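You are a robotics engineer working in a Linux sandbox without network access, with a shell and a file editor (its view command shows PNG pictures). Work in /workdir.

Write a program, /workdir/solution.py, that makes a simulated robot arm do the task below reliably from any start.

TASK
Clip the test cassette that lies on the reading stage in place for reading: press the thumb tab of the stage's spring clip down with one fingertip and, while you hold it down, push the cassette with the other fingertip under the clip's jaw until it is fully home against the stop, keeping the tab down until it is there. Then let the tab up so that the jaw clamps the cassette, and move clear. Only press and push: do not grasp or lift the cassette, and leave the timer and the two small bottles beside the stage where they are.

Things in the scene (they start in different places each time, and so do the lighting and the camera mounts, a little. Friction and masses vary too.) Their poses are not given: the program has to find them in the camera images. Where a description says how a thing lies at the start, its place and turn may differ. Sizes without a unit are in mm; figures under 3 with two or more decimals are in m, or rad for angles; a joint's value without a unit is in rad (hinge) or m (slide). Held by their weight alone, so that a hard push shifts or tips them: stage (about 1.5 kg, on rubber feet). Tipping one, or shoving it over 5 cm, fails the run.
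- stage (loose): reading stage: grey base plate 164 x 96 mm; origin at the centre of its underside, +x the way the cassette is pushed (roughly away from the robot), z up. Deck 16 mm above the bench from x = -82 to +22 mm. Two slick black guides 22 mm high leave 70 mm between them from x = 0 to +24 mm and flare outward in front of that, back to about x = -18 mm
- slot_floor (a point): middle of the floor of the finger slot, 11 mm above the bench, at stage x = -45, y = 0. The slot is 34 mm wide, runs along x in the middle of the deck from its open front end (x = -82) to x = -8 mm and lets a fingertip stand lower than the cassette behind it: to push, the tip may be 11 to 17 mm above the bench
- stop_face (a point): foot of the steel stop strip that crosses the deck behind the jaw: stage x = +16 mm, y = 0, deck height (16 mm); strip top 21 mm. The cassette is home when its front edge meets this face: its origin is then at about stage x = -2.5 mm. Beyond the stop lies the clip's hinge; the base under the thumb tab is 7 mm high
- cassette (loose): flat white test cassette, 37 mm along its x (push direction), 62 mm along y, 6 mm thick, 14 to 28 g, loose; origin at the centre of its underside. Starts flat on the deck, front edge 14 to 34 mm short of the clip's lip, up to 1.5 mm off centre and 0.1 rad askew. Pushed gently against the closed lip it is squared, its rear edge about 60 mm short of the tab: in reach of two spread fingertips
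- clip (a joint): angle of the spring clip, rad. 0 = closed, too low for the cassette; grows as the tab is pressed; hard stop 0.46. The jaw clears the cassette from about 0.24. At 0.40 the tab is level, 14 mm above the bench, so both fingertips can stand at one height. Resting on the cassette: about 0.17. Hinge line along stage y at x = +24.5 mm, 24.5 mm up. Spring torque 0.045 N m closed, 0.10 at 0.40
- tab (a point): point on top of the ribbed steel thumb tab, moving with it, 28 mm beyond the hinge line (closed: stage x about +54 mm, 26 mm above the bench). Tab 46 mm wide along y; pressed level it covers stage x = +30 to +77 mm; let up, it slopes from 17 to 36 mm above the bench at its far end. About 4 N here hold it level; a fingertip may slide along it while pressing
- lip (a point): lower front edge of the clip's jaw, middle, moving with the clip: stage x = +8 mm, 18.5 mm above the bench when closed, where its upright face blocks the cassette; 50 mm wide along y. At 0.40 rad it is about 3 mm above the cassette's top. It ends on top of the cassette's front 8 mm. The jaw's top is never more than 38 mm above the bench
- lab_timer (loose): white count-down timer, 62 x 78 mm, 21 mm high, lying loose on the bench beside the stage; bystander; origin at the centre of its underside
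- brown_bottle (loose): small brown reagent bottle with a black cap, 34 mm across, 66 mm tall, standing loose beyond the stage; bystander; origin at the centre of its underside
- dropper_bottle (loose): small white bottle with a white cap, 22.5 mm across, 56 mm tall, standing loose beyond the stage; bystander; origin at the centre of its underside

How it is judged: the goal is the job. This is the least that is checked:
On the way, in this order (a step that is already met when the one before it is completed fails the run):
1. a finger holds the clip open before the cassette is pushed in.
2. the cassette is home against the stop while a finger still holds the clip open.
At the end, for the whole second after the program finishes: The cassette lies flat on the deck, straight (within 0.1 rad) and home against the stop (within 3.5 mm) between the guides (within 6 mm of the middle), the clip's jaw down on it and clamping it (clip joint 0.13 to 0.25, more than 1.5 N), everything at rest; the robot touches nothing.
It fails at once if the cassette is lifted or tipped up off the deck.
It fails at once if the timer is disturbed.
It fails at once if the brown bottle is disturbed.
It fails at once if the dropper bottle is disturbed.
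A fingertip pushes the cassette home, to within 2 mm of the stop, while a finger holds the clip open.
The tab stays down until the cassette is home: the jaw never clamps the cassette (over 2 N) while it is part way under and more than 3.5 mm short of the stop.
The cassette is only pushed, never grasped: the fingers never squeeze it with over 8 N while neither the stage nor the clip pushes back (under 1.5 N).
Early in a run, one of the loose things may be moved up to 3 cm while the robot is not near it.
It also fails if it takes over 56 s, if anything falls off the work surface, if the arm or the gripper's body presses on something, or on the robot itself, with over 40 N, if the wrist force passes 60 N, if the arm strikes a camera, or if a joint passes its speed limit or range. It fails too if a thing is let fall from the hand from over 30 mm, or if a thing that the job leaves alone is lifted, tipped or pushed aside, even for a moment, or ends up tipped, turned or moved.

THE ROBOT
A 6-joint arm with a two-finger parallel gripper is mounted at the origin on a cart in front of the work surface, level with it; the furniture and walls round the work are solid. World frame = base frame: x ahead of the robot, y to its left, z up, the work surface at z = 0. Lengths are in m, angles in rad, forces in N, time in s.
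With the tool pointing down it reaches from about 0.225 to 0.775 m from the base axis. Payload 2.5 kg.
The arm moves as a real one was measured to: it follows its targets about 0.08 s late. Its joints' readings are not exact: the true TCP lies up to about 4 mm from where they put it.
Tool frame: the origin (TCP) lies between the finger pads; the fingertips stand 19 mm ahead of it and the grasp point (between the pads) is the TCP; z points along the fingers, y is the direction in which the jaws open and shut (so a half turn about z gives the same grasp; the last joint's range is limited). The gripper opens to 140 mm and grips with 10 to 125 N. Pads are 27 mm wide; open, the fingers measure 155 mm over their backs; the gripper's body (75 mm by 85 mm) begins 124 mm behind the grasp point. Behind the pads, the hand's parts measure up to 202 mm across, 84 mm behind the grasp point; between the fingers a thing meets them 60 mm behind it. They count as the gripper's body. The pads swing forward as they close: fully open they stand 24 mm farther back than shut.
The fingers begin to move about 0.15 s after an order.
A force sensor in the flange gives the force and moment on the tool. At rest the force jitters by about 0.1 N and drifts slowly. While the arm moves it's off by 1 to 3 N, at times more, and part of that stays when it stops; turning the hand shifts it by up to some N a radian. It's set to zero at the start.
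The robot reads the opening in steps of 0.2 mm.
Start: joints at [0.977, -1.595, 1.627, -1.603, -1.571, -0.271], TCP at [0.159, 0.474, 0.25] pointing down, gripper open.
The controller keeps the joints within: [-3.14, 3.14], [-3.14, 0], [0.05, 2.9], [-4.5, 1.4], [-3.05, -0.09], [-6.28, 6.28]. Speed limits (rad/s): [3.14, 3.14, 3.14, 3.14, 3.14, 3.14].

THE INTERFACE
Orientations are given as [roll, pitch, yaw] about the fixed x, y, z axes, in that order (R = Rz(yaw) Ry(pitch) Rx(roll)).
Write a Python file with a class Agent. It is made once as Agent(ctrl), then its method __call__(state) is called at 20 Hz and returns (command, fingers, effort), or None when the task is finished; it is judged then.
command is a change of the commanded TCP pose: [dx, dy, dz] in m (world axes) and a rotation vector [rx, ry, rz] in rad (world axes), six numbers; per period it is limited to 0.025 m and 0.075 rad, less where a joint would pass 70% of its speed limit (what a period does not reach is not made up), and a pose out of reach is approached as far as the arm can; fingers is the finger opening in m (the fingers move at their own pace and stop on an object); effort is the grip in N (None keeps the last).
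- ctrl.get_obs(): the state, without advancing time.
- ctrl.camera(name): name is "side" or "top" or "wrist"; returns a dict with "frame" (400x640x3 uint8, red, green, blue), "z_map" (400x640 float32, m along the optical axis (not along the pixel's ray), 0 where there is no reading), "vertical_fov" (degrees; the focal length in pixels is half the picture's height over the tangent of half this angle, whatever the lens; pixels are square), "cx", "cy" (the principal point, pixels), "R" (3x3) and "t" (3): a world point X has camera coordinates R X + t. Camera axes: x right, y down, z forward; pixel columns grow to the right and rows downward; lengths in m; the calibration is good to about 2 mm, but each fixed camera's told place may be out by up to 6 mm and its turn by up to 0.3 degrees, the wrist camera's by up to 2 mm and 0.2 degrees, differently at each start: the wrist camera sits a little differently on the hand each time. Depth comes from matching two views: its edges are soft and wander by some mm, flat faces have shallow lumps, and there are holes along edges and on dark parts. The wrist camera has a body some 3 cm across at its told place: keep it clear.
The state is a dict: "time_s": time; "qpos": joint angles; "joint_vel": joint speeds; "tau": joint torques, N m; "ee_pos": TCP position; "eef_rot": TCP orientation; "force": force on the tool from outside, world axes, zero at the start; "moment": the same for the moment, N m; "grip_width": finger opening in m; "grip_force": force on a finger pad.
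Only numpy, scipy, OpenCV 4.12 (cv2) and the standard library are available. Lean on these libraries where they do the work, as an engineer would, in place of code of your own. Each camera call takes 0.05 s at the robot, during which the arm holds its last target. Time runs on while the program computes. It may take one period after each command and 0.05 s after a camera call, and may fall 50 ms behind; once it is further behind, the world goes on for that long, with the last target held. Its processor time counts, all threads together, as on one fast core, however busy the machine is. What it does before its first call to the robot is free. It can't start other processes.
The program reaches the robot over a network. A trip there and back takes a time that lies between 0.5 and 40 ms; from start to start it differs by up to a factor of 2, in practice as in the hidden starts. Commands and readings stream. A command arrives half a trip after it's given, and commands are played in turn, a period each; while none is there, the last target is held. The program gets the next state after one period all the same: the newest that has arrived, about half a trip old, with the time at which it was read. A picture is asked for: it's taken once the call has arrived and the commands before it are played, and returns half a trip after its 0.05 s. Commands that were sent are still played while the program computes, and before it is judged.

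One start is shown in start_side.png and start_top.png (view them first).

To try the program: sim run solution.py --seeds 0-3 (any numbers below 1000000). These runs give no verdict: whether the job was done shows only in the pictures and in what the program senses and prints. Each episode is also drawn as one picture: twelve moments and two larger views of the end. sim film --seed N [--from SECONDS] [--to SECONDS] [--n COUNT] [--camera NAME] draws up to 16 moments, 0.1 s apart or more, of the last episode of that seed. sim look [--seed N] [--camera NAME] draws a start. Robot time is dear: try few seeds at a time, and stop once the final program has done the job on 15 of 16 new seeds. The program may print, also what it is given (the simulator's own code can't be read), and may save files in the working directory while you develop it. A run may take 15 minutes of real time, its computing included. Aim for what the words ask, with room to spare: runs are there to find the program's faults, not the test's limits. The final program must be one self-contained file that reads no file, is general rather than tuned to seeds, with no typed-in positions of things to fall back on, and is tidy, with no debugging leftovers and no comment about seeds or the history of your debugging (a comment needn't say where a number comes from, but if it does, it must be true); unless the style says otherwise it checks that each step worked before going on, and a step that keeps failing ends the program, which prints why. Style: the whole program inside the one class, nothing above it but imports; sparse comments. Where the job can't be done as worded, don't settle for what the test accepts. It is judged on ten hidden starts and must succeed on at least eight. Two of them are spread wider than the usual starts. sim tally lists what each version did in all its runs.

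View /workdir/start_side.png

View /workdir/start_top.png

```bash
cd /workdir; ls -la; sim --help; sim run --help; sim film --help; sim look --help; python3 -c "import scipy, numpy; print(scipy.__version__, numpy.__version__)"; nproc
```

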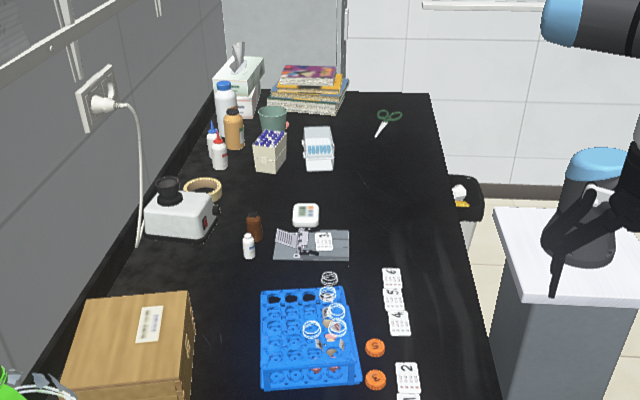

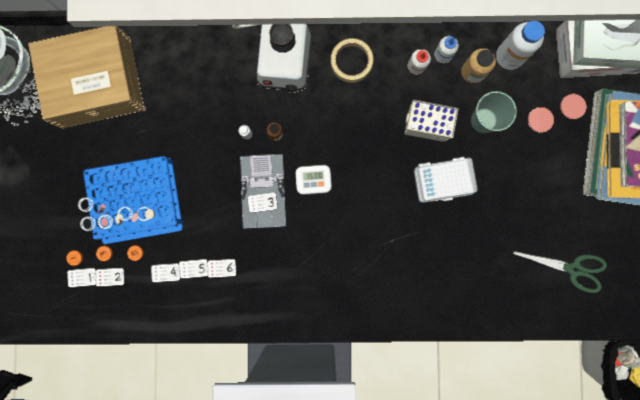

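```text
total 704
drwxr-xr-x  3 agent agent   4096 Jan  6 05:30 .
drwxr-xr-x 23 root  root    4096 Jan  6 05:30 ..
drwxr-xr-x  2 agent agent   4096 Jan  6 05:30 pics
-rw-r--r--  1 agent agent 353447 Jan  1  1970 start_side.png
-rw-r--r--  1 agent agent 349674 Jan  1  1970 start_top.png
usage: sim [-h] {run,look,film,tally} ...

positional arguments:
  {run,look,film,tally}

options:
  -h, --help            show this help message and exit
usage: sim run [-h] [--seeds SEEDS] [--film] program

positional arguments:
  program

options:
  -h, --help     show this help message and exit
  --seeds SEEDS
  --film
usage: sim film [-h] [--seed SEED] [--from START] [--to STOP] [--n N]
                [--camera CAMERA]

options:
  -h, --help       show this help message and exit
  --seed SEED
  --from START
  --to STOP
  --n N
  --camera CAMERA
usage: sim look [-h] [--seed SEED] [--camera CAMERA]

options:
  -h, --help       show this help message and exit
  --seed SEED
  --camera CAMERA
1.16.1 2.3.5
4
```

```bash
cd /workdir; for s in 0 1 2 3 4 5; do sim look --seed $s --camera top; done; sim look --seed 0 --camera wrist; ls pics; sim tally
```

```text
picture: /workdir/pics/look_1.png
picture: /workdir/pics/look_2.png
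picture: /workdir/pics/look_3.png
picture: /workdir/pics/look_4.png
picture: /workdir/pics/look_5.png
picture: /workdir/pics/look_6.png
picture: /workdir/pics/look_7.png
look_1.png
look_2.png
look_3.png
look_4.png
look_5.png
look_6.png
look_7.png
no runs yet
```

```bash
cd /workdir; python3 -c "
import cv2,numpy as np
ims=[cv2.imread(f'pics/look_{i}.png') for i in range(1,8)]
print([i.shape for i in ims])
cv2.imwrite('m.png',np.vstack([np.hstack(ims[i:i+2]) for i in (0,2,4)]))"
```

View /workdir/m.png

View /workdir/pics/look_7.png

```text
[(400, 640, 3), (400, 640, 3), (400, 640, 3), (400, 640, 3), (400, 640, 3), (400, 640, 3), (400, 640, 3)]
```

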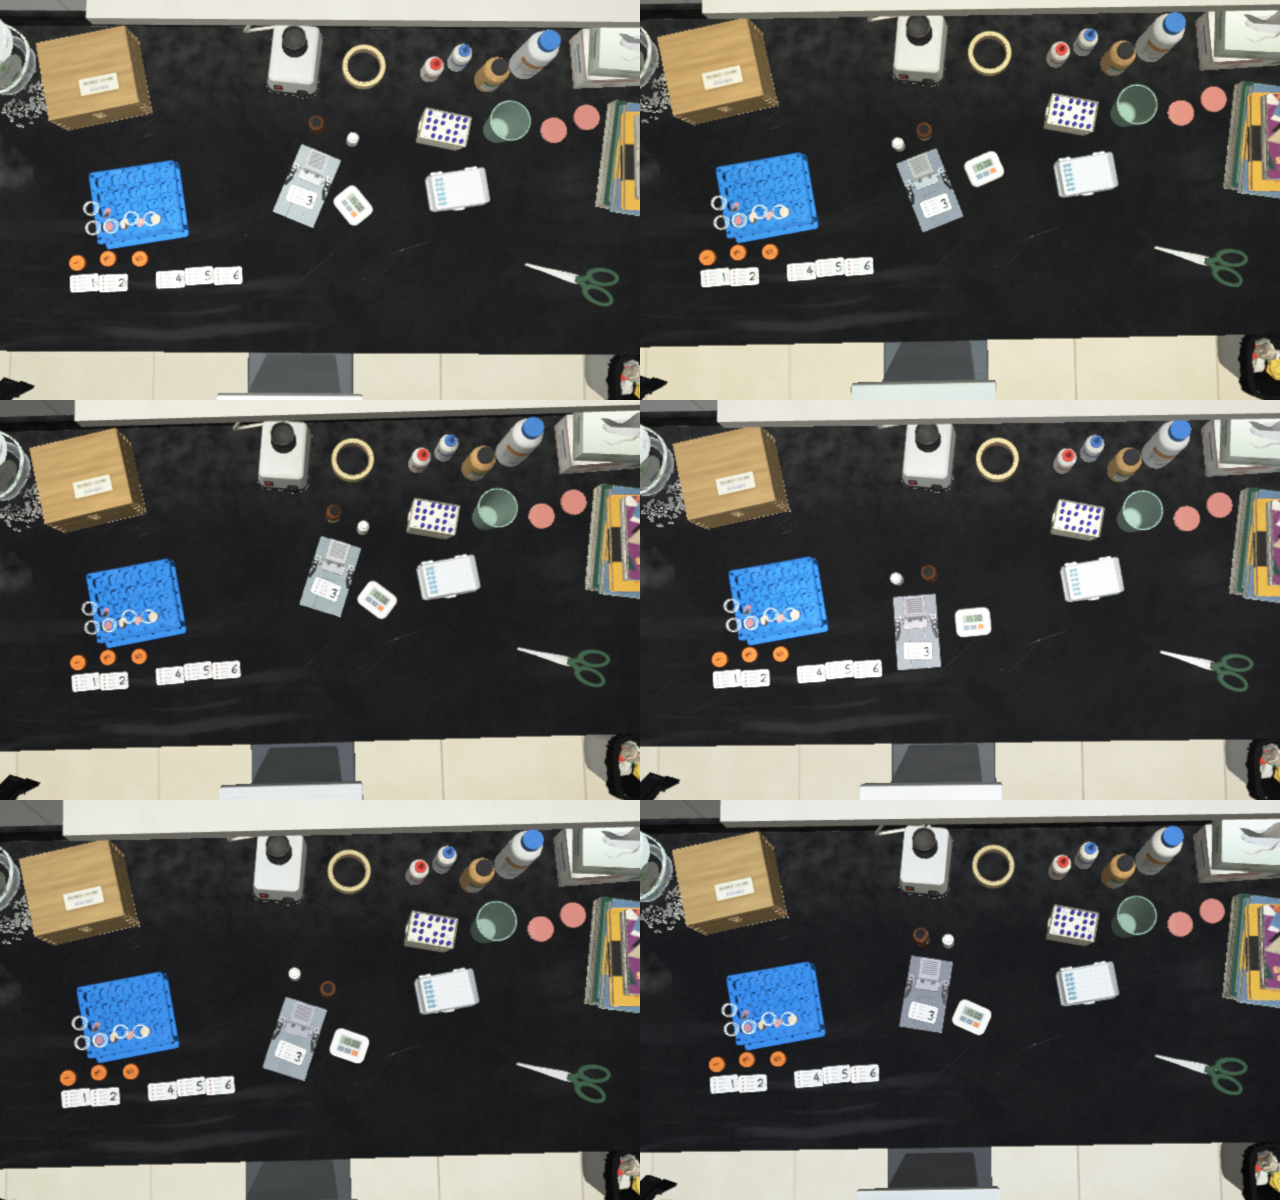

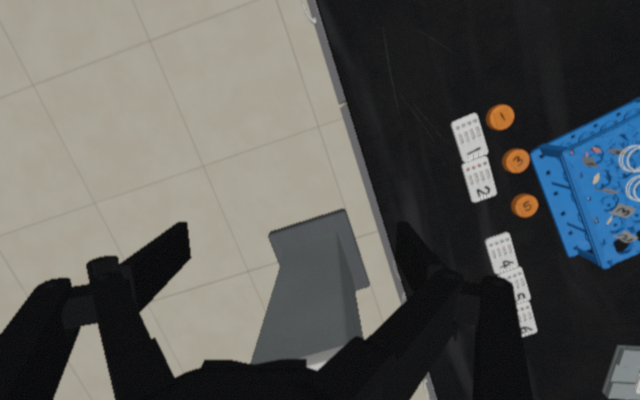

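```bash
cd /workdir; mkdir -p data; cat > probe0.py <<'E'
import pickle, os, numpy as np
class Agent:
    def __init__(s, ctrl): s.c=ctrl
    def __call__(s, st):
        d={n:s.c.camera(n) for n in ('top','side','wrist')}; d['st']=st
        k=len([f for f in os.listdir('/workdir/data') if f.startswith('a')])
        pickle.dump(d,open(f'/workdir/data/a{k}.pkl','wb'))
        print(st); print({n:(d[n]['vertical_fov'],d[n]['cx'],d[n]['cy'],-d[n]['R'].T@d[n]['t'],d[n]['R']) for n in ('top','wrist')})
        return None
E
time sim run probe0.py --seeds 0-2; ls data; sim tally
```

```text
seed 0: ran (1.52 s)
  peaks (forces smoothed over 0.04 s; joint_speed as a share of its limit): {'wrist_N': 0.02, 'joint_speed': 0.0}
  printed:
    {'time_s': 0.0, 'qpos': array([ 0.976692, -1.5945  ,  1.6272  , -1.6035  , -1.5708  , -0.271308]), 'joint_vel': array([ 0.00135667, -0.00060405, -0.00212583, -0.00114178, -0.00182616,
           -0.0002055 ]), 'tau': array([ 4.33705359e-02, -2.25804475e+01, -2.37048858e+01, -2.69982515e+00,
            2.57789505e-03,  2.12079937e-02]), 'ee_pos': array([0.15861188, 0.47418422, 0.25019886]), 'eef_rot': array([ 3.14158813e+00, -2.55445470e-06,  1.24800000e+00]), 'force': array([0., 0., 0.]), 'moment': array([-4.76335004e-05, -6.70218568e-04,  4.05422182e-04]), 'grip_force': 0.0, 'grip_width': 0.14007}
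    {'top': (36.41500655237407, 321.0455356658697, 195.28405209302858, array([ 0.48210988, -0.06423831,  1.36038696]), array([[ 0.00267803, -0.99999507,  0.00164013],
           [-0.99673568, -0.00280163, -0.0806854 ],
           [ 0.0806896 , -0.0014187 , -0.99673827]])), 'wrist': (65.1610593333215, 323.43035479552253, 193.8800371997234, array([0.20465053, 0.54277164, 0.45638778]), array([[ 9.48518461e-01, -3.16721662e-01,  3.43482246e-04],
           [-3.07660275e-01, -9.21122766e-01,  2.38491098e-01],
           [-7.52189077e-02, -2.26318885e-01, -9.71144623e-01]]))}
seed 1: ran (1.57 s)
  peaks (forces smoothed over 0.04 s; joint_speed as a share of its limit): {'wrist_N': 0.02, 'joint_speed': 0.0}
  printed:
    {'time_s': 0.0, 'qpos': array([ 0.976704, -1.5945  ,  1.6272  , -1.6035  , -1.5708  , -0.271296]), 'joint_vel': array([-0.00015623,  0.00046243, -0.00180316, -0.00032231,  0.00238375,
            0.00170342]), 'tau': array([  0.05487039, -22.64998707, -23.67863919,  -2.69194972,
             0.06117857,   0.04937948]), 'ee_pos': array([0.15860619, 0.47418613, 0.25019886]), 'eef_rot': array([ 3.14158813e+00, -2.55450898e-06,  1.24800000e+00]), 'force': array([0., 0., 0.]), 'moment': array([0.00776821, 0.00517851, 0.00292715]), 'grip_force': 0.0, 'grip_width': 0.14007}
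    {'top': (36.41500655237407, 321.0455356658697, 195.28405209302858, array([ 0.48188611, -0.07492891,  1.35590321]), array([[-0.0192917 , -0.99979895,  0.00546693],
           [-0.99823706,  0.01895401, -0.05624514],
           [ 0.05613022, -0.00654236, -0.99840202]])), 'wrist': (65.1610593333215, 323.43035479552253, 193.8800371997234, array([0.20465295, 0.54277049, 0.456387  ]), array([[ 9.48518379e-01, -3.16721907e-01,  3.43379109e-04],
           [-3.07660484e-01, -9.21122678e-01,  2.38491169e-01],
           [-7.52190836e-02, -2.26318902e-01, -9.71144605e-01]]))}
seed 2: ran (1.53 s)
  peaks (forces smoothed over 0.04 s; joint_speed as a share of its limit): {'wrist_N': 0.02, 'joint_speed': 0.0}
  printed:
    {'time_s': 0.0, 'qpos': array([ 0.976704, -1.5945  ,  1.6272  , -1.6035  , -1.5708  , -0.271296]), 'joint_vel': array([-0.00042905, -0.0009035 ,  0.00145629,  0.0005581 ,  0.00132368,
           -0.00181418]), 'tau': array([ 4.35610429e-02, -2.26967323e+01, -2.37069583e+01, -2.70088233e+00,
            7.38979695e-03, -3.82038844e-02]), 'ee_pos': array([0.15860619, 0.47418613, 0.25019886]), 'eef_rot': array([ 3.14158813e+00, -2.55450898e-06,  1.24800000e+00]), 'force': array([0., 0., 0.]), 'moment': array([-0.00011925,  0.00112855,  0.00085103]), 'grip_force': 0.0, 'grip_width': 0.14007}
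    {'top': (36.41500655237407, 321.0455356658697, 195.28405209302858, array([ 0.46815804, -0.08245347,  1.38477218]), array([[-0.0293834 , -0.99955483, -0.00517357],
           [-0.99652782,  0.02969702, -0.07778431],
           [ 0.07790332,  0.00287004, -0.99695679]])), 'wrist': (65.1610593333215, 323.43035479552253, 193.8800371997234, array([0.20465737, 0.54277126, 0.4563866 ]), array([[ 9.48518435e-01, -3.16721741e-01,  3.43380450e-04],
           [-3.07660346e-01, -9.21122799e-01,  2.38490882e-01],
           [-7.52189520e-02, -2.26318643e-01, -9.71144676e-01]]))}
3 run
a0.pkl
a1.pkl
a2.pkl
version 1, probe0.py: 3 runs, on seeds 0-2; peak wrist force 0 N, highest fall 0 mm, largest shift of a thing to be left alone 0 mm
The program as it stands hasn't run.

real	0m3.507s
user	0m0.025s
sys	0m0.012s
```

```bash
cd /workdir; cat > util.py <<'E'
import pickle, numpy as np, cv2
def cloud(c):
    z=c['z_map']; f=200/np.tan(np.radians(c['vertical_fov'])/2)
    v,u=np.mgrid[:400,:640]
    P=np.stack([(u-c['cx'])/f*z,(v-c['cy'])/f*z,z],-1)
    return (P-c['t'])@c['R'], z>0
def hcol(h,ok,lo=-0.005,hi=0.045):
    im=cv2.applyColorMap(np.clip((h-lo)/(hi-lo)*255,0,255).astype(np.uint8),cv2.COLORMAP_TURBO); im[~ok]=0; return im
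E
python3 -c "
from util import *
rows=[]
for k in range(3):
    c=pickle.load(open(f'data/a{k}.pkl','rb'))['top']; P,ok=cloud(c)
    sl=np.s_[90:270,200:420]
    rows.append(cv2.resize(np.hstack([c['frame'][sl][...,::-1],hcol(P[...,2],ok,-.01,.04)[sl]]),None,fx=2.5,fy=2.5,interpolation=cv2.INTER_NEAREST))
cv2.imwrite('m.png',np.vstack(rows))"
```

View /workdir/m.png

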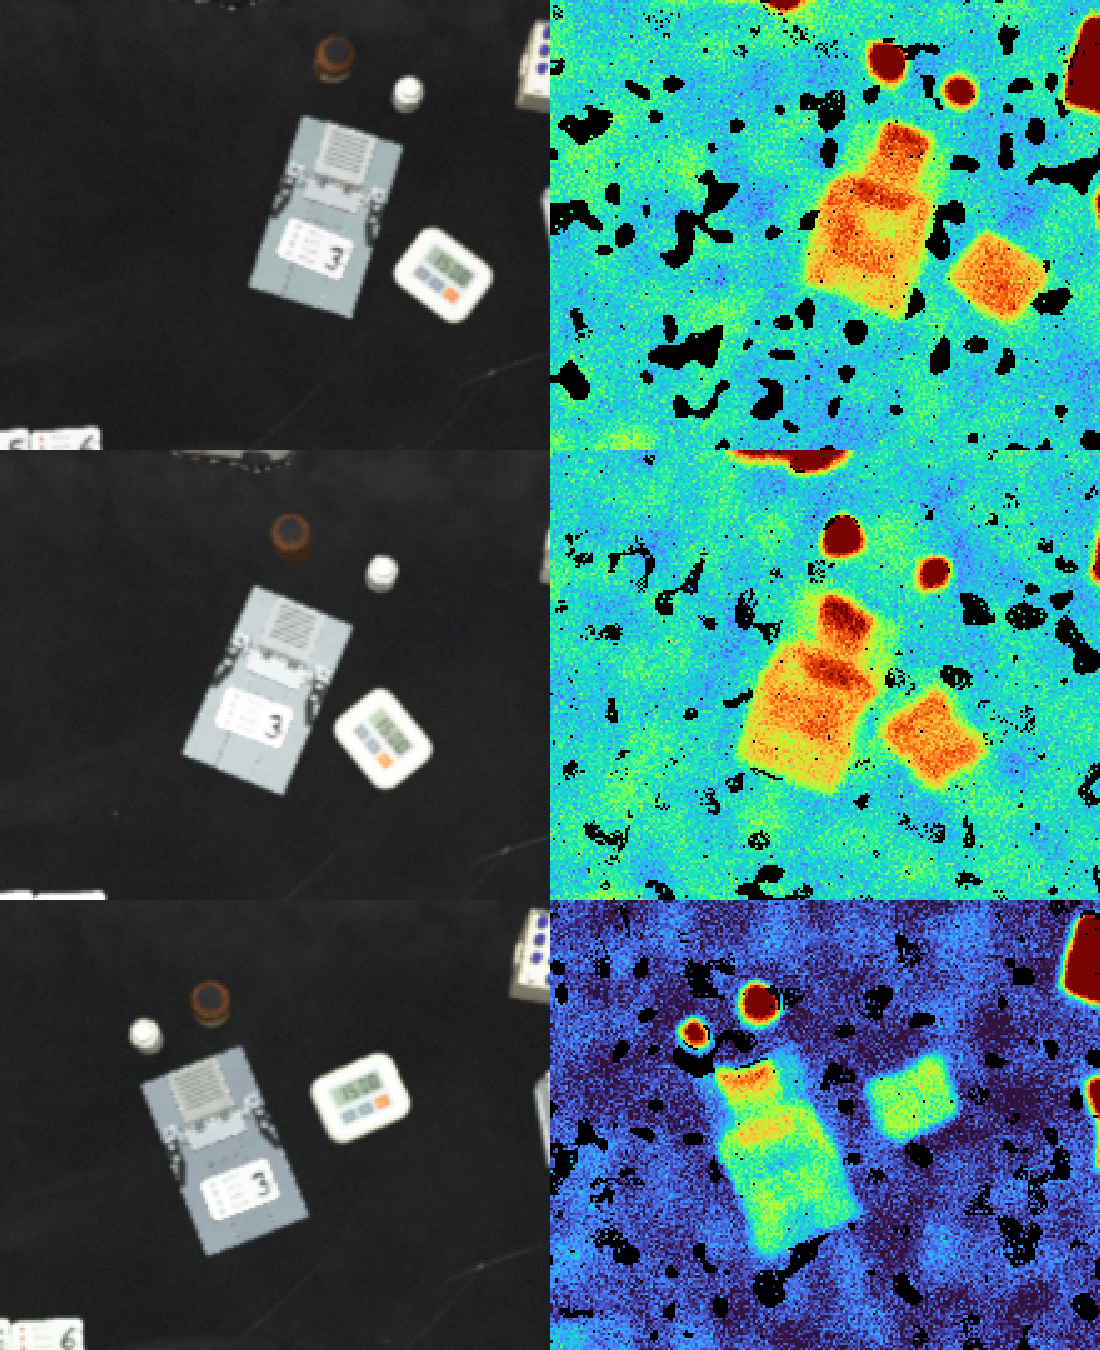

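```bash
cd /workdir; cat > probe1.py <<'E'
import pickle, os, numpy as np, cv2
from scipy.spatial.transform import Rotation as Rot
class Agent:
    def __init__(s, ctrl):
        s.c=ctrl; s.g=s.run(); s.w=0.14; s.log=[]; s.pics=[]; s.p=None
    def __call__(s, st):
        s.st=st; s.log.append((st,None if s.p is None else s.p.copy(),s.w))
        if s.p is None: s.p=st['ee_pos'].copy(); s.R=Rot.from_euler('xyz',st['eef_rot'])
        try: return next(s.g), s.w, 20
        except StopIteration:
            k=len([f for f in os.listdir('/workdir/data') if f.startswith('b')])
            pickle.dump((s.log,s.pics,s.pose),open(f'/workdir/data/b{k}.pkl','wb'))
    def step(s,p,R=None):
        R=s.R if R is None else R
        d=np.r_[p-s.p,(R*s.R.inv()).as_rotvec()]; s.p=np.array(p,float); s.R=R; return d
    def move(s,p,yaw=None,v=0.25):
        p0,R0=s.p.copy(),s.R; R=R0 if yaw is None else Rot.from_euler('xyz',[np.pi,0,yaw])
        rv=(R*R0.inv()).as_rotvec(); n=int(max(np.linalg.norm(p-p0)/v,np.linalg.norm(rv)/0.7,0.4)*20)
        for i in range(1,n+1):
            u=(1-np.cos(np.pi*i/n))/2
            yield s.step(p0+u*(p-p0),Rot.from_rotvec(u*rv)*R0)
    def wait(s,t):
        for _ in range(int(t*20)): yield np.zeros(6)
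    def coarse(s,c):
        f=200/np.tan(np.radians(c['vertical_fov'])/2); r=0.004
        X,Y=np.meshgrid(np.arange(.2,.85,r),np.arange(-.5,.5,r))
        Q=np.stack([X,Y,X*0+.016],-1)@c['R'].T+c['t']
        u=(Q[...,0]/Q[...,2]*f+c['cx']).astype('f4'); v=(Q[...,1]/Q[...,2]*f+c['cy']).astype('f4')
        g=cv2.remap(c['frame'].min(2),u,v,1); z=cv2.remap(c['z_map'],u,v,0)
        m=((g>65)&((z==0)|(abs(z-Q[...,2])<.03))).astype('f4')
        a,b=np.meshgrid(*[np.arange(-28,29)*r]*2); best=(-9,)
        for yaw in np.arange(-1.2,1.2,.04):
            x=a*np.cos(yaw)+b*np.sin(yaw); y=b*np.cos(yaw)-a*np.sin(yaw); d=np.maximum(abs(x)-.082,abs(y)-.048)
            k=(d<0)/(d<0).sum()-((d>0)&(d<.012))/((d>0)&(d<.012)).sum()
            sc=cv2.filter2D(m,-1,k.astype('f4')); i=np.unravel_index(sc.argmax(),sc.shape)
            if sc[i]>best[0]: best=(sc[i],X[i],Y[i],yaw)
        print(best); return best[1:]
    def W(s,x,y,z):
        X,Y,a=s.pose; return np.array([X+x*np.cos(a)-y*np.sin(a),Y+x*np.sin(a)+y*np.cos(a),z])
    def snap(s):
        yield from s.wait(.5); s.pics.append((s.c.camera('wrist'),s.st))
    def run(s):
        s.pose=s.coarse(s.c.camera('top')); yaw=s.pose[2]+np.pi/2
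        yield from s.move(s.W(-.02,-.07,.2),yaw); yield from s.snap()
        yield from s.move(s.W(-.02,-.07,.11)); yield from s.snap()
        yield from s.move(s.W(-.02,0,.11)); yield from s.snap()
        s.w=.085; yield from s.move(s.W(0,0,.075)); yield from s.wait(.5); yield from s.snap()
        s.w=0; yield from s.move(s.W(-.07,0,.075)); yield from s.wait(1); yield from s.snap()
        yield from s.move(s.W(-.07,0,.12))
        yield from s.move(np.array([.36,-.22,.12]),np.pi/2)
        for w,z0 in ((0,.030),(.04,.029),(.08,.024),(.10,.02),(.12,.015)):
            s.w=w; yield from s.move(np.array([.36,-.22,z0]),v=.1); yield from s.wait(.6)
            f0=s.st['force'][2]
            while s.st['force'][2]-f0<5 and s.p[2]>-.01: yield s.step(s.p-[0,0,.0003])
            yield from s.wait(.3); print(w,s.st['grip_width'],s.st['ee_pos'],s.p,s.st['force'],f0)
            s.pics.append((s.c.camera('wrist'),s.st))
            yield from s.move(np.array([.36,-.22,z0+.002]))
E
sim run probe1.py --seeds 0
```

```text
seed 0: ran (31.91 s, 0.08 s of it while the program computed)
  peaks (forces smoothed over 0.04 s; joint_speed as a share of its limit): {'wrist_N': 28.66, 'joint_speed': 0.46}
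  printed:
    (np.float32(0.8587633), np.float64(0.6120000000000003), np.float64(-0.031999999999999584), np.float64(-0.39999999999999925))
    0 0.0 [ 0.36010181 -0.2200759   0.01778321] [ 0.36   -0.22    0.0171] [-11.40666784   9.23999226  25.93988746] -0.2308227159554199
    0.04 0.04002 [ 0.36009756 -0.22009182  0.01700383] [ 0.36   -0.22    0.0164] [-8.73404108  7.48263596 22.33157599] 0.09878838550593329
    0.08 0.08004 [ 0.36008383 -0.22010903  0.01202497] [ 0.36   -0.22    0.0114] [-7.72361645  8.6210427  24.00545703] 0.007173894920960544
    0.1 0.10005 [ 0.36007551 -0.22011309  0.0077567 ] [ 0.36   -0.22    0.0071] [-7.80506161  8.61412188 26.61738297] 0.023650744586405967
    0.12 0.12006 [ 0.36005147 -0.2201162   0.00210995] [ 0.36   -0.22    0.0015] [-6.9671389   8.6984368  24.68823848] -0.253387811595989
seed 0 drawn, picture: /workdir/pics/film_4_0.png
1 run
```

```bash
cd /workdir; python3 -c "
from util import *
log,pics,pose=pickle.load(open('data/b0.pkl','rb'))
rows=[]
for c,st in pics[:5]:
    P,ok=cloud(c); rows.append(np.hstack([c['frame'][...,::-1],hcol(P[...,2],ok)])); print(st['ee_pos'],-c['R'].T@c['t'])
cv2.imwrite('m.png',np.vstack(rows[:3]));cv2.imwrite('m2.png',np.vstack(rows[3:]))
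np.set_printoptions(precision=2,suppress=True,linewidth=150)
for st,p,w in log:
    if st['time_s']>13 and (abs(st['force'][2])>0.8): print(round(st['time_s'],2),st['ee_pos'][2]*1e3,p[2]*1e3,st['force'],st['grip_width'])
" | head -70
```

View /workdir/m.png

View /workdir/m2.png

View /workdir/pics/film_4_0.png

```text
[ 0.56631531 -0.08868271  0.20000067] [ 0.6175123  -0.02385458  0.40618775]
[ 0.56631739 -0.08868357  0.11000247] [ 0.61751239 -0.02385431  0.31618692]
[ 0.59357607 -0.02421077  0.11000196] [0.6447714  0.04062181 0.31618713]
[ 0.61199767 -0.03200029  0.07500119] [0.66319249 0.03283166 0.28118772]
[ 0.54752175 -0.00474225  0.07500126] [0.59871817 0.06009098 0.28118807]
14.07 17.834577560649684 17.099999999999927 [-7.68  5.71 16.07] 0.0
14.12 17.78210482603638 17.099999999999927 [-10.3    8.4   25.45] 0.0
14.17 17.77058601874379 17.099999999999927 [-11.44   9.74  27.3 ] 0.0
14.22 17.781137908590882 17.099999999999927 [-11.35   9.16  26.36] 0.0
14.27 17.780941769223897 17.099999999999927 [-11.59   9.01  26.18] 0.0
14.32 17.782076011261932 17.099999999999927 [-11.36   9.31  26.01] 0.0
14.37 17.783210238874847 17.099999999999927 [-11.41   9.24  25.94] 0.0
14.5 17.78680957757283 17.667097482790844 [-11.17   9.25  25.49] 0.0
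14.55 17.881311594298747 19.28205448016016 [-7.2   4.69 10.97] 0.0
14.65 19.805313100845048 24.549999999999965 [-3.12  0.17 -0.98] 0.0
14.7 22.09884518807035 27.400991571119896 [-2.91  0.38 -1.  ] 0.0
17.6 19.0697798114675 18.499999999999943 [-3.28 -0.53 -1.05] 0.04002
17.65 18.763269183281093 18.199999999999942 [-3.3  -0.48 -1.1 ] 0.04002
17.85 17.56983766813359 16.999999999999936 [-3.41  0.53 -0.88] 0.04002
17.95 17.05952244602251 16.39999999999993 [-5.75  4.11 11.9 ] 0.04002
18.0 17.000002100334793 16.39999999999993 [-7.91  7.11 21.24] 0.04002
18.05 16.988685273634317 16.39999999999993 [-8.67  7.79 23.36] 0.04002
18.1 16.99205838079132 16.39999999999993 [-8.58  7.59 22.64] 0.04002
18.15 16.996687196795637 16.39999999999993 [-8.46  7.56 22.44] 0.04002
18.2 17.00389537037217 16.39999999999993 [-8.63  7.69 22.09] 0.04002
18.25 17.00383436729353 16.39999999999993 [-8.73  7.48 22.33] 0.04002
18.38 17.002632309262154 16.95567941266754 [-8.29  7.9  21.82] 0.04002
18.43 17.095768938627074 18.538120497338145 [-5.99  3.75  8.96] 0.04002
18.48 17.58350503395349 20.906410943734798 [-2.79 -0.09 -1.  ] 0.04002
18.63 23.953313083136255 28.861879502661786 [-3.21  0.78 -1.26] 0.04002
21.83 12.077992021833825 11.399999999999958 [-4.92  5.15 13.68] 0.08004
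21.88 12.015475111617988 11.399999999999958 [-7.01  7.87 23.11] 0.08004
21.93 12.008226582166605 11.399999999999958 [-7.63  8.86 25.27] 0.08004
21.98 12.012988692159228 11.399999999999958 [-7.8   8.83 24.59] 0.08004
22.03 12.016574692801683 11.399999999999958 [-7.57  8.73 24.32] 0.08004
22.08 12.02377116786419 11.399999999999958 [-7.76  8.65 24.12] 0.08004
22.13 12.024973965326305 11.399999999999958 [-7.72  8.62 24.01] 0.08004
22.27 12.028573797319577 11.955679412667566 [-7.59  8.68 23.77] 0.08004
22.32 12.11745733704724 13.538120497338166 [-5.3   5.09 10.69] 0.08004
25.77 7.819362251514654 7.099999999999979 [-5.29  4.96 16.15] 0.10005
25.82 7.751354808600017 7.099999999999979 [-7.42  8.   25.19] 0.10005
25.87 7.7408124312214035 7.099999999999979 [-7.99  9.04 27.6 ] 0.10005
25.92 7.745792140038203 7.099999999999979 [-7.91  9.03 26.89] 0.10005
25.97 7.75546922933511 7.099999999999979 [-8.1   8.78 26.85] 0.10005
26.02 7.756703801258149 7.099999999999979 [-7.84  8.77 26.43] 0.10005
26.07 7.756703801258149 7.099999999999979 [-7.81  8.61 26.62] 0.10005
26.2 7.76030366427505 7.667097482790894 [-8.04  8.48 26.03] 0.10005
26.25 7.8630392850019515 9.282054480160204 [-5.58  4.96 12.83] 0.10005
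26.3 8.346130506491116 11.699008428880067 [-2.8   0.36 -0.83] 0.10005
29.65 2.966793368108355 2.400000000000003 [-2.84  0.3  -0.84] 0.12006
29.7 2.6670794640491593 2.1000000000000028 [-2.55  0.17 -0.83] 0.12006
29.8 2.185527378517336 1.500000000000003 [-4.96  4.82 14.05] 0.12006
29.85 2.1085271334458304 1.500000000000003 [-6.04  8.19 22.9 ] 0.12006
29.9 2.092389154886446 1.500000000000003 [-7.07  9.15 25.52] 0.12006
29.95 2.0975697190145746 1.500000000000003 [-7.17  8.86 24.93] 0.12006
30.0 2.107364535124386 1.500000000000003 [-7.13  8.81 24.63] 0.12006
30.05 2.114662697674922 1.500000000000003 [-7.    9.11 24.53] 0.12006
30.1 2.109950627042832 1.500000000000003 [-6.97  8.7  24.69] 0.12006
30.23 2.108748110206163 2.0899336230375307 [-7.15  8.48 24.18] 0.12006
30.28 2.227440552566501 3.769922445804259 [-5.    4.92 10.61] 0.12006
30.38 4.300386479412575 9.250000000000002 [-2.36  0.81 -1.58] 0.12006
```

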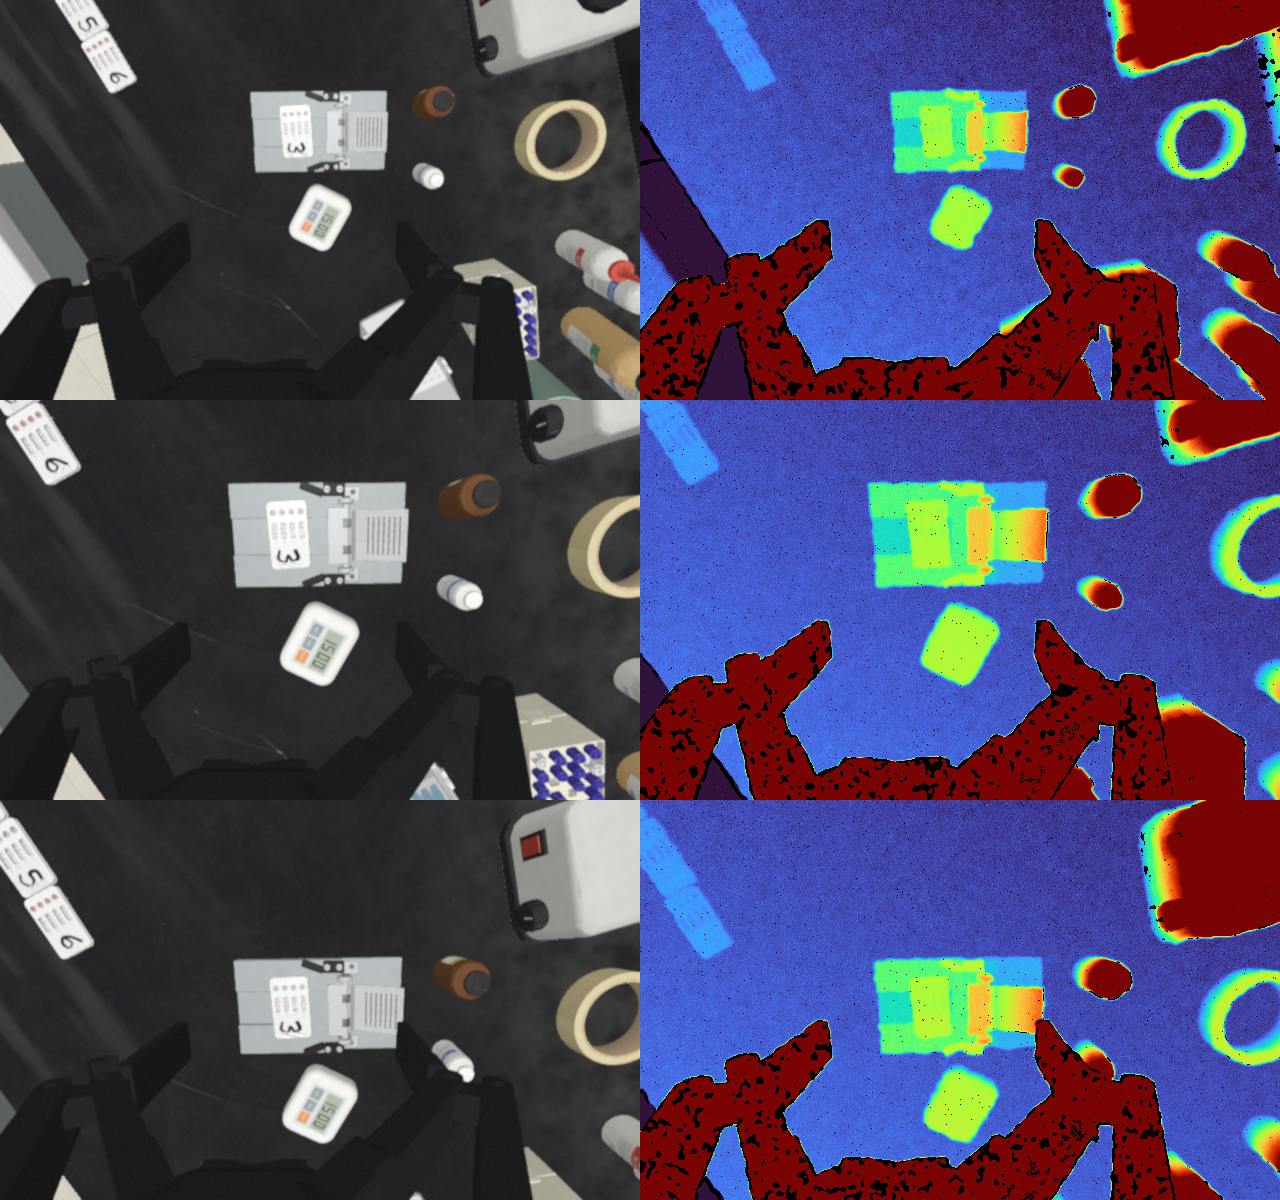

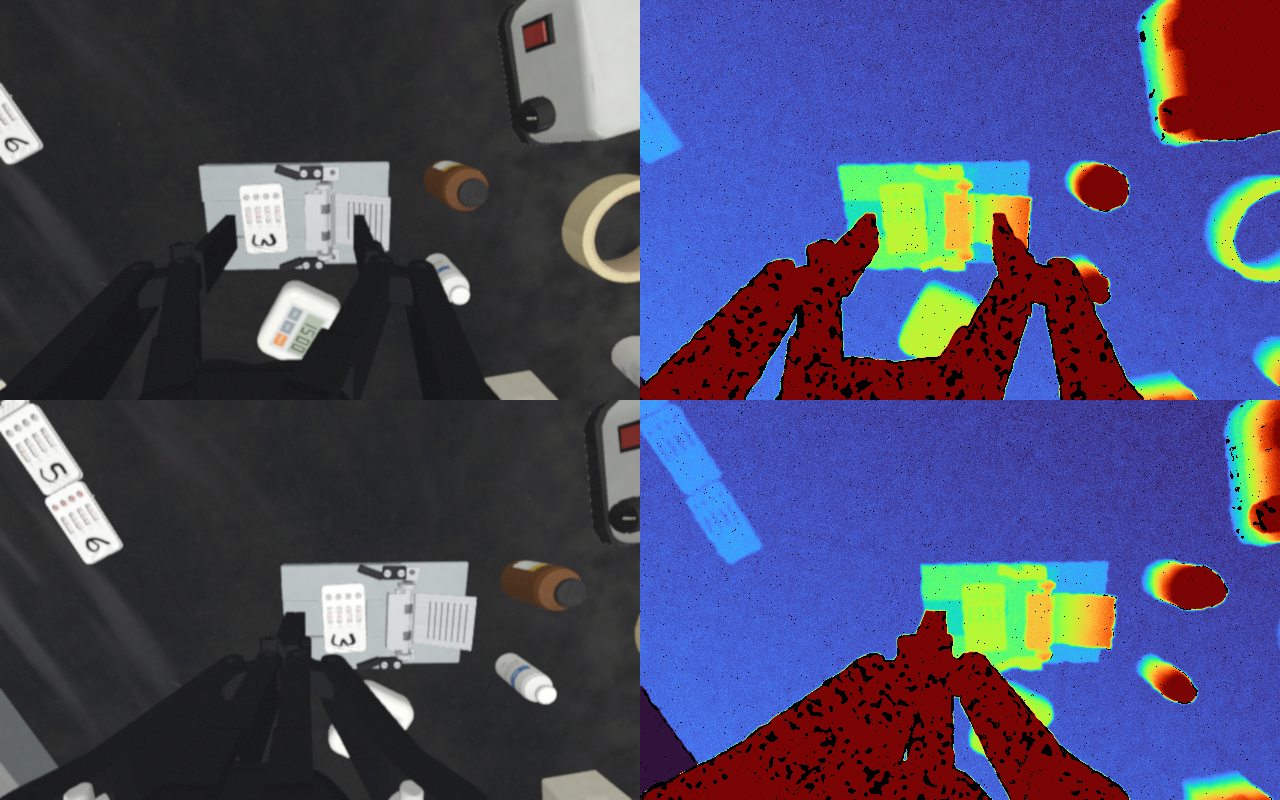

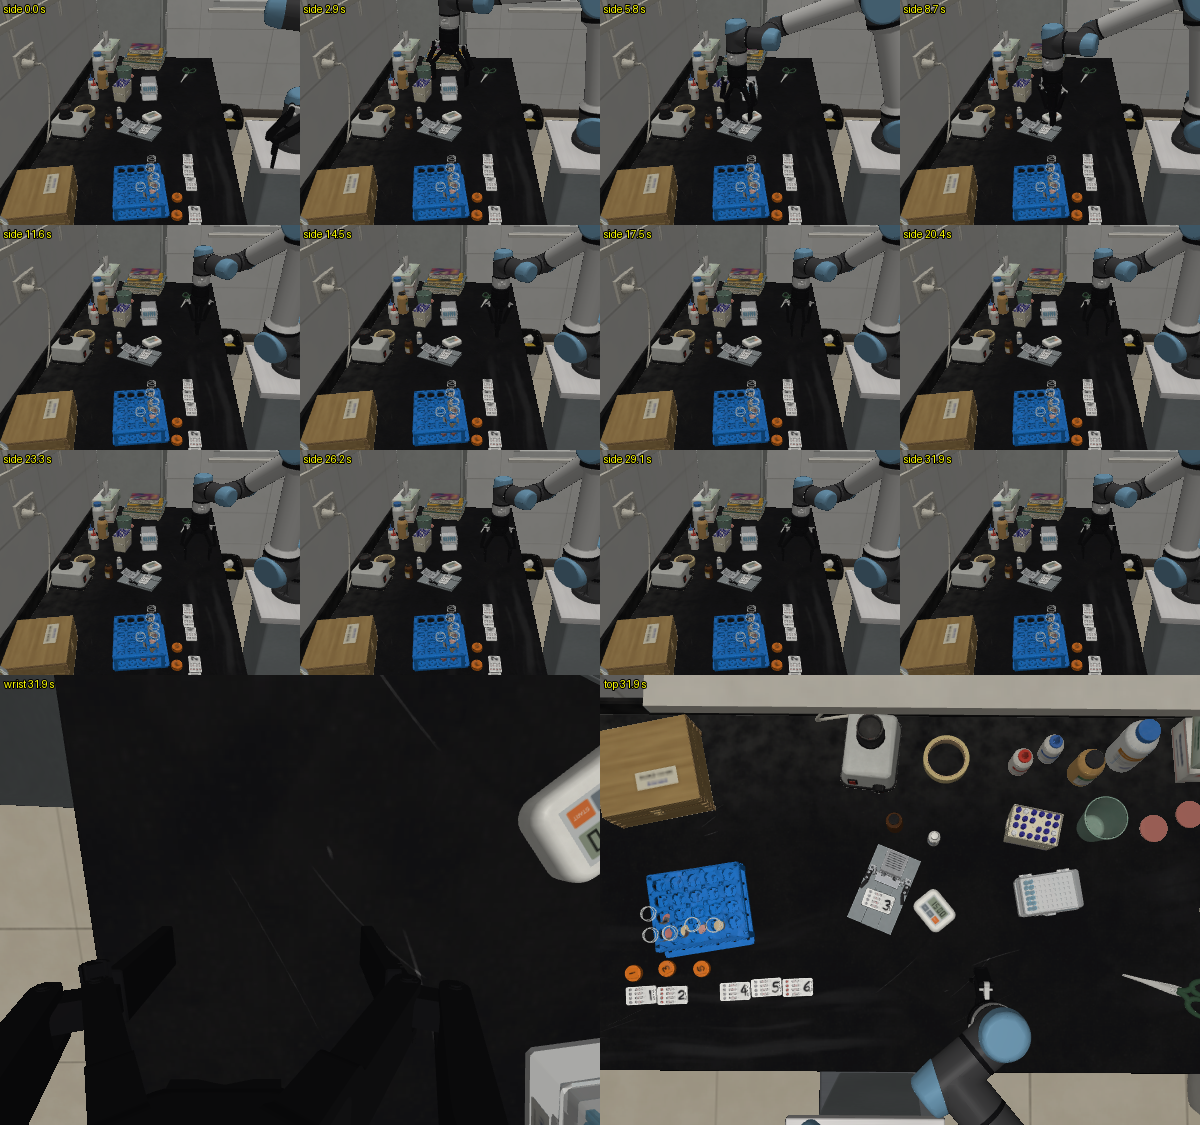

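```bash
cd /workdir; python3 -c "
from util import *
from scipy.spatial.transform import Rotation as Rot
log,pics,pose=pickle.load(open('data/b0.pkl','rb'))
rows=[]
for k,(x0,y0) in ((1,(210,60)),(3,(185,145)),(4,(260,140))):
    c,st=pics[k]; im=cv2.resize(c['frame'][y0:y0+140,x0:x0+230,::-1],None,fx=4,fy=4,interpolation=cv2.INTER_CUBIC)
    f=200/np.tan(np.radians(c['vertical_fov'])/2); w=st['grip_width']; R=Rot.from_euler('xyz',st['eef_rot']).as_matrix()
    tz=.019-.1*(.9982-np.sqrt(1-(w/.2-.06)**2))
    for y in (-w/2-.0075,-w/2,w/2,w/2+.0075):
      for x in (-.0135,.0135):
        q=c['R']@(st['ee_pos']+R@[x,y,tz])+c['t']; u=q[0]/q[2]*f+c['cx']; v=q[1]/q[2]*f+c['cy']
        cv2.circle(im,(int((u-x0+.5)*4),int((v-y0+.5)*4)),2,(0,0,255),-1)
    rows.append(im)
cv2.imwrite('m.png',np.vstack(rows))
"
```

View /workdir/m.png

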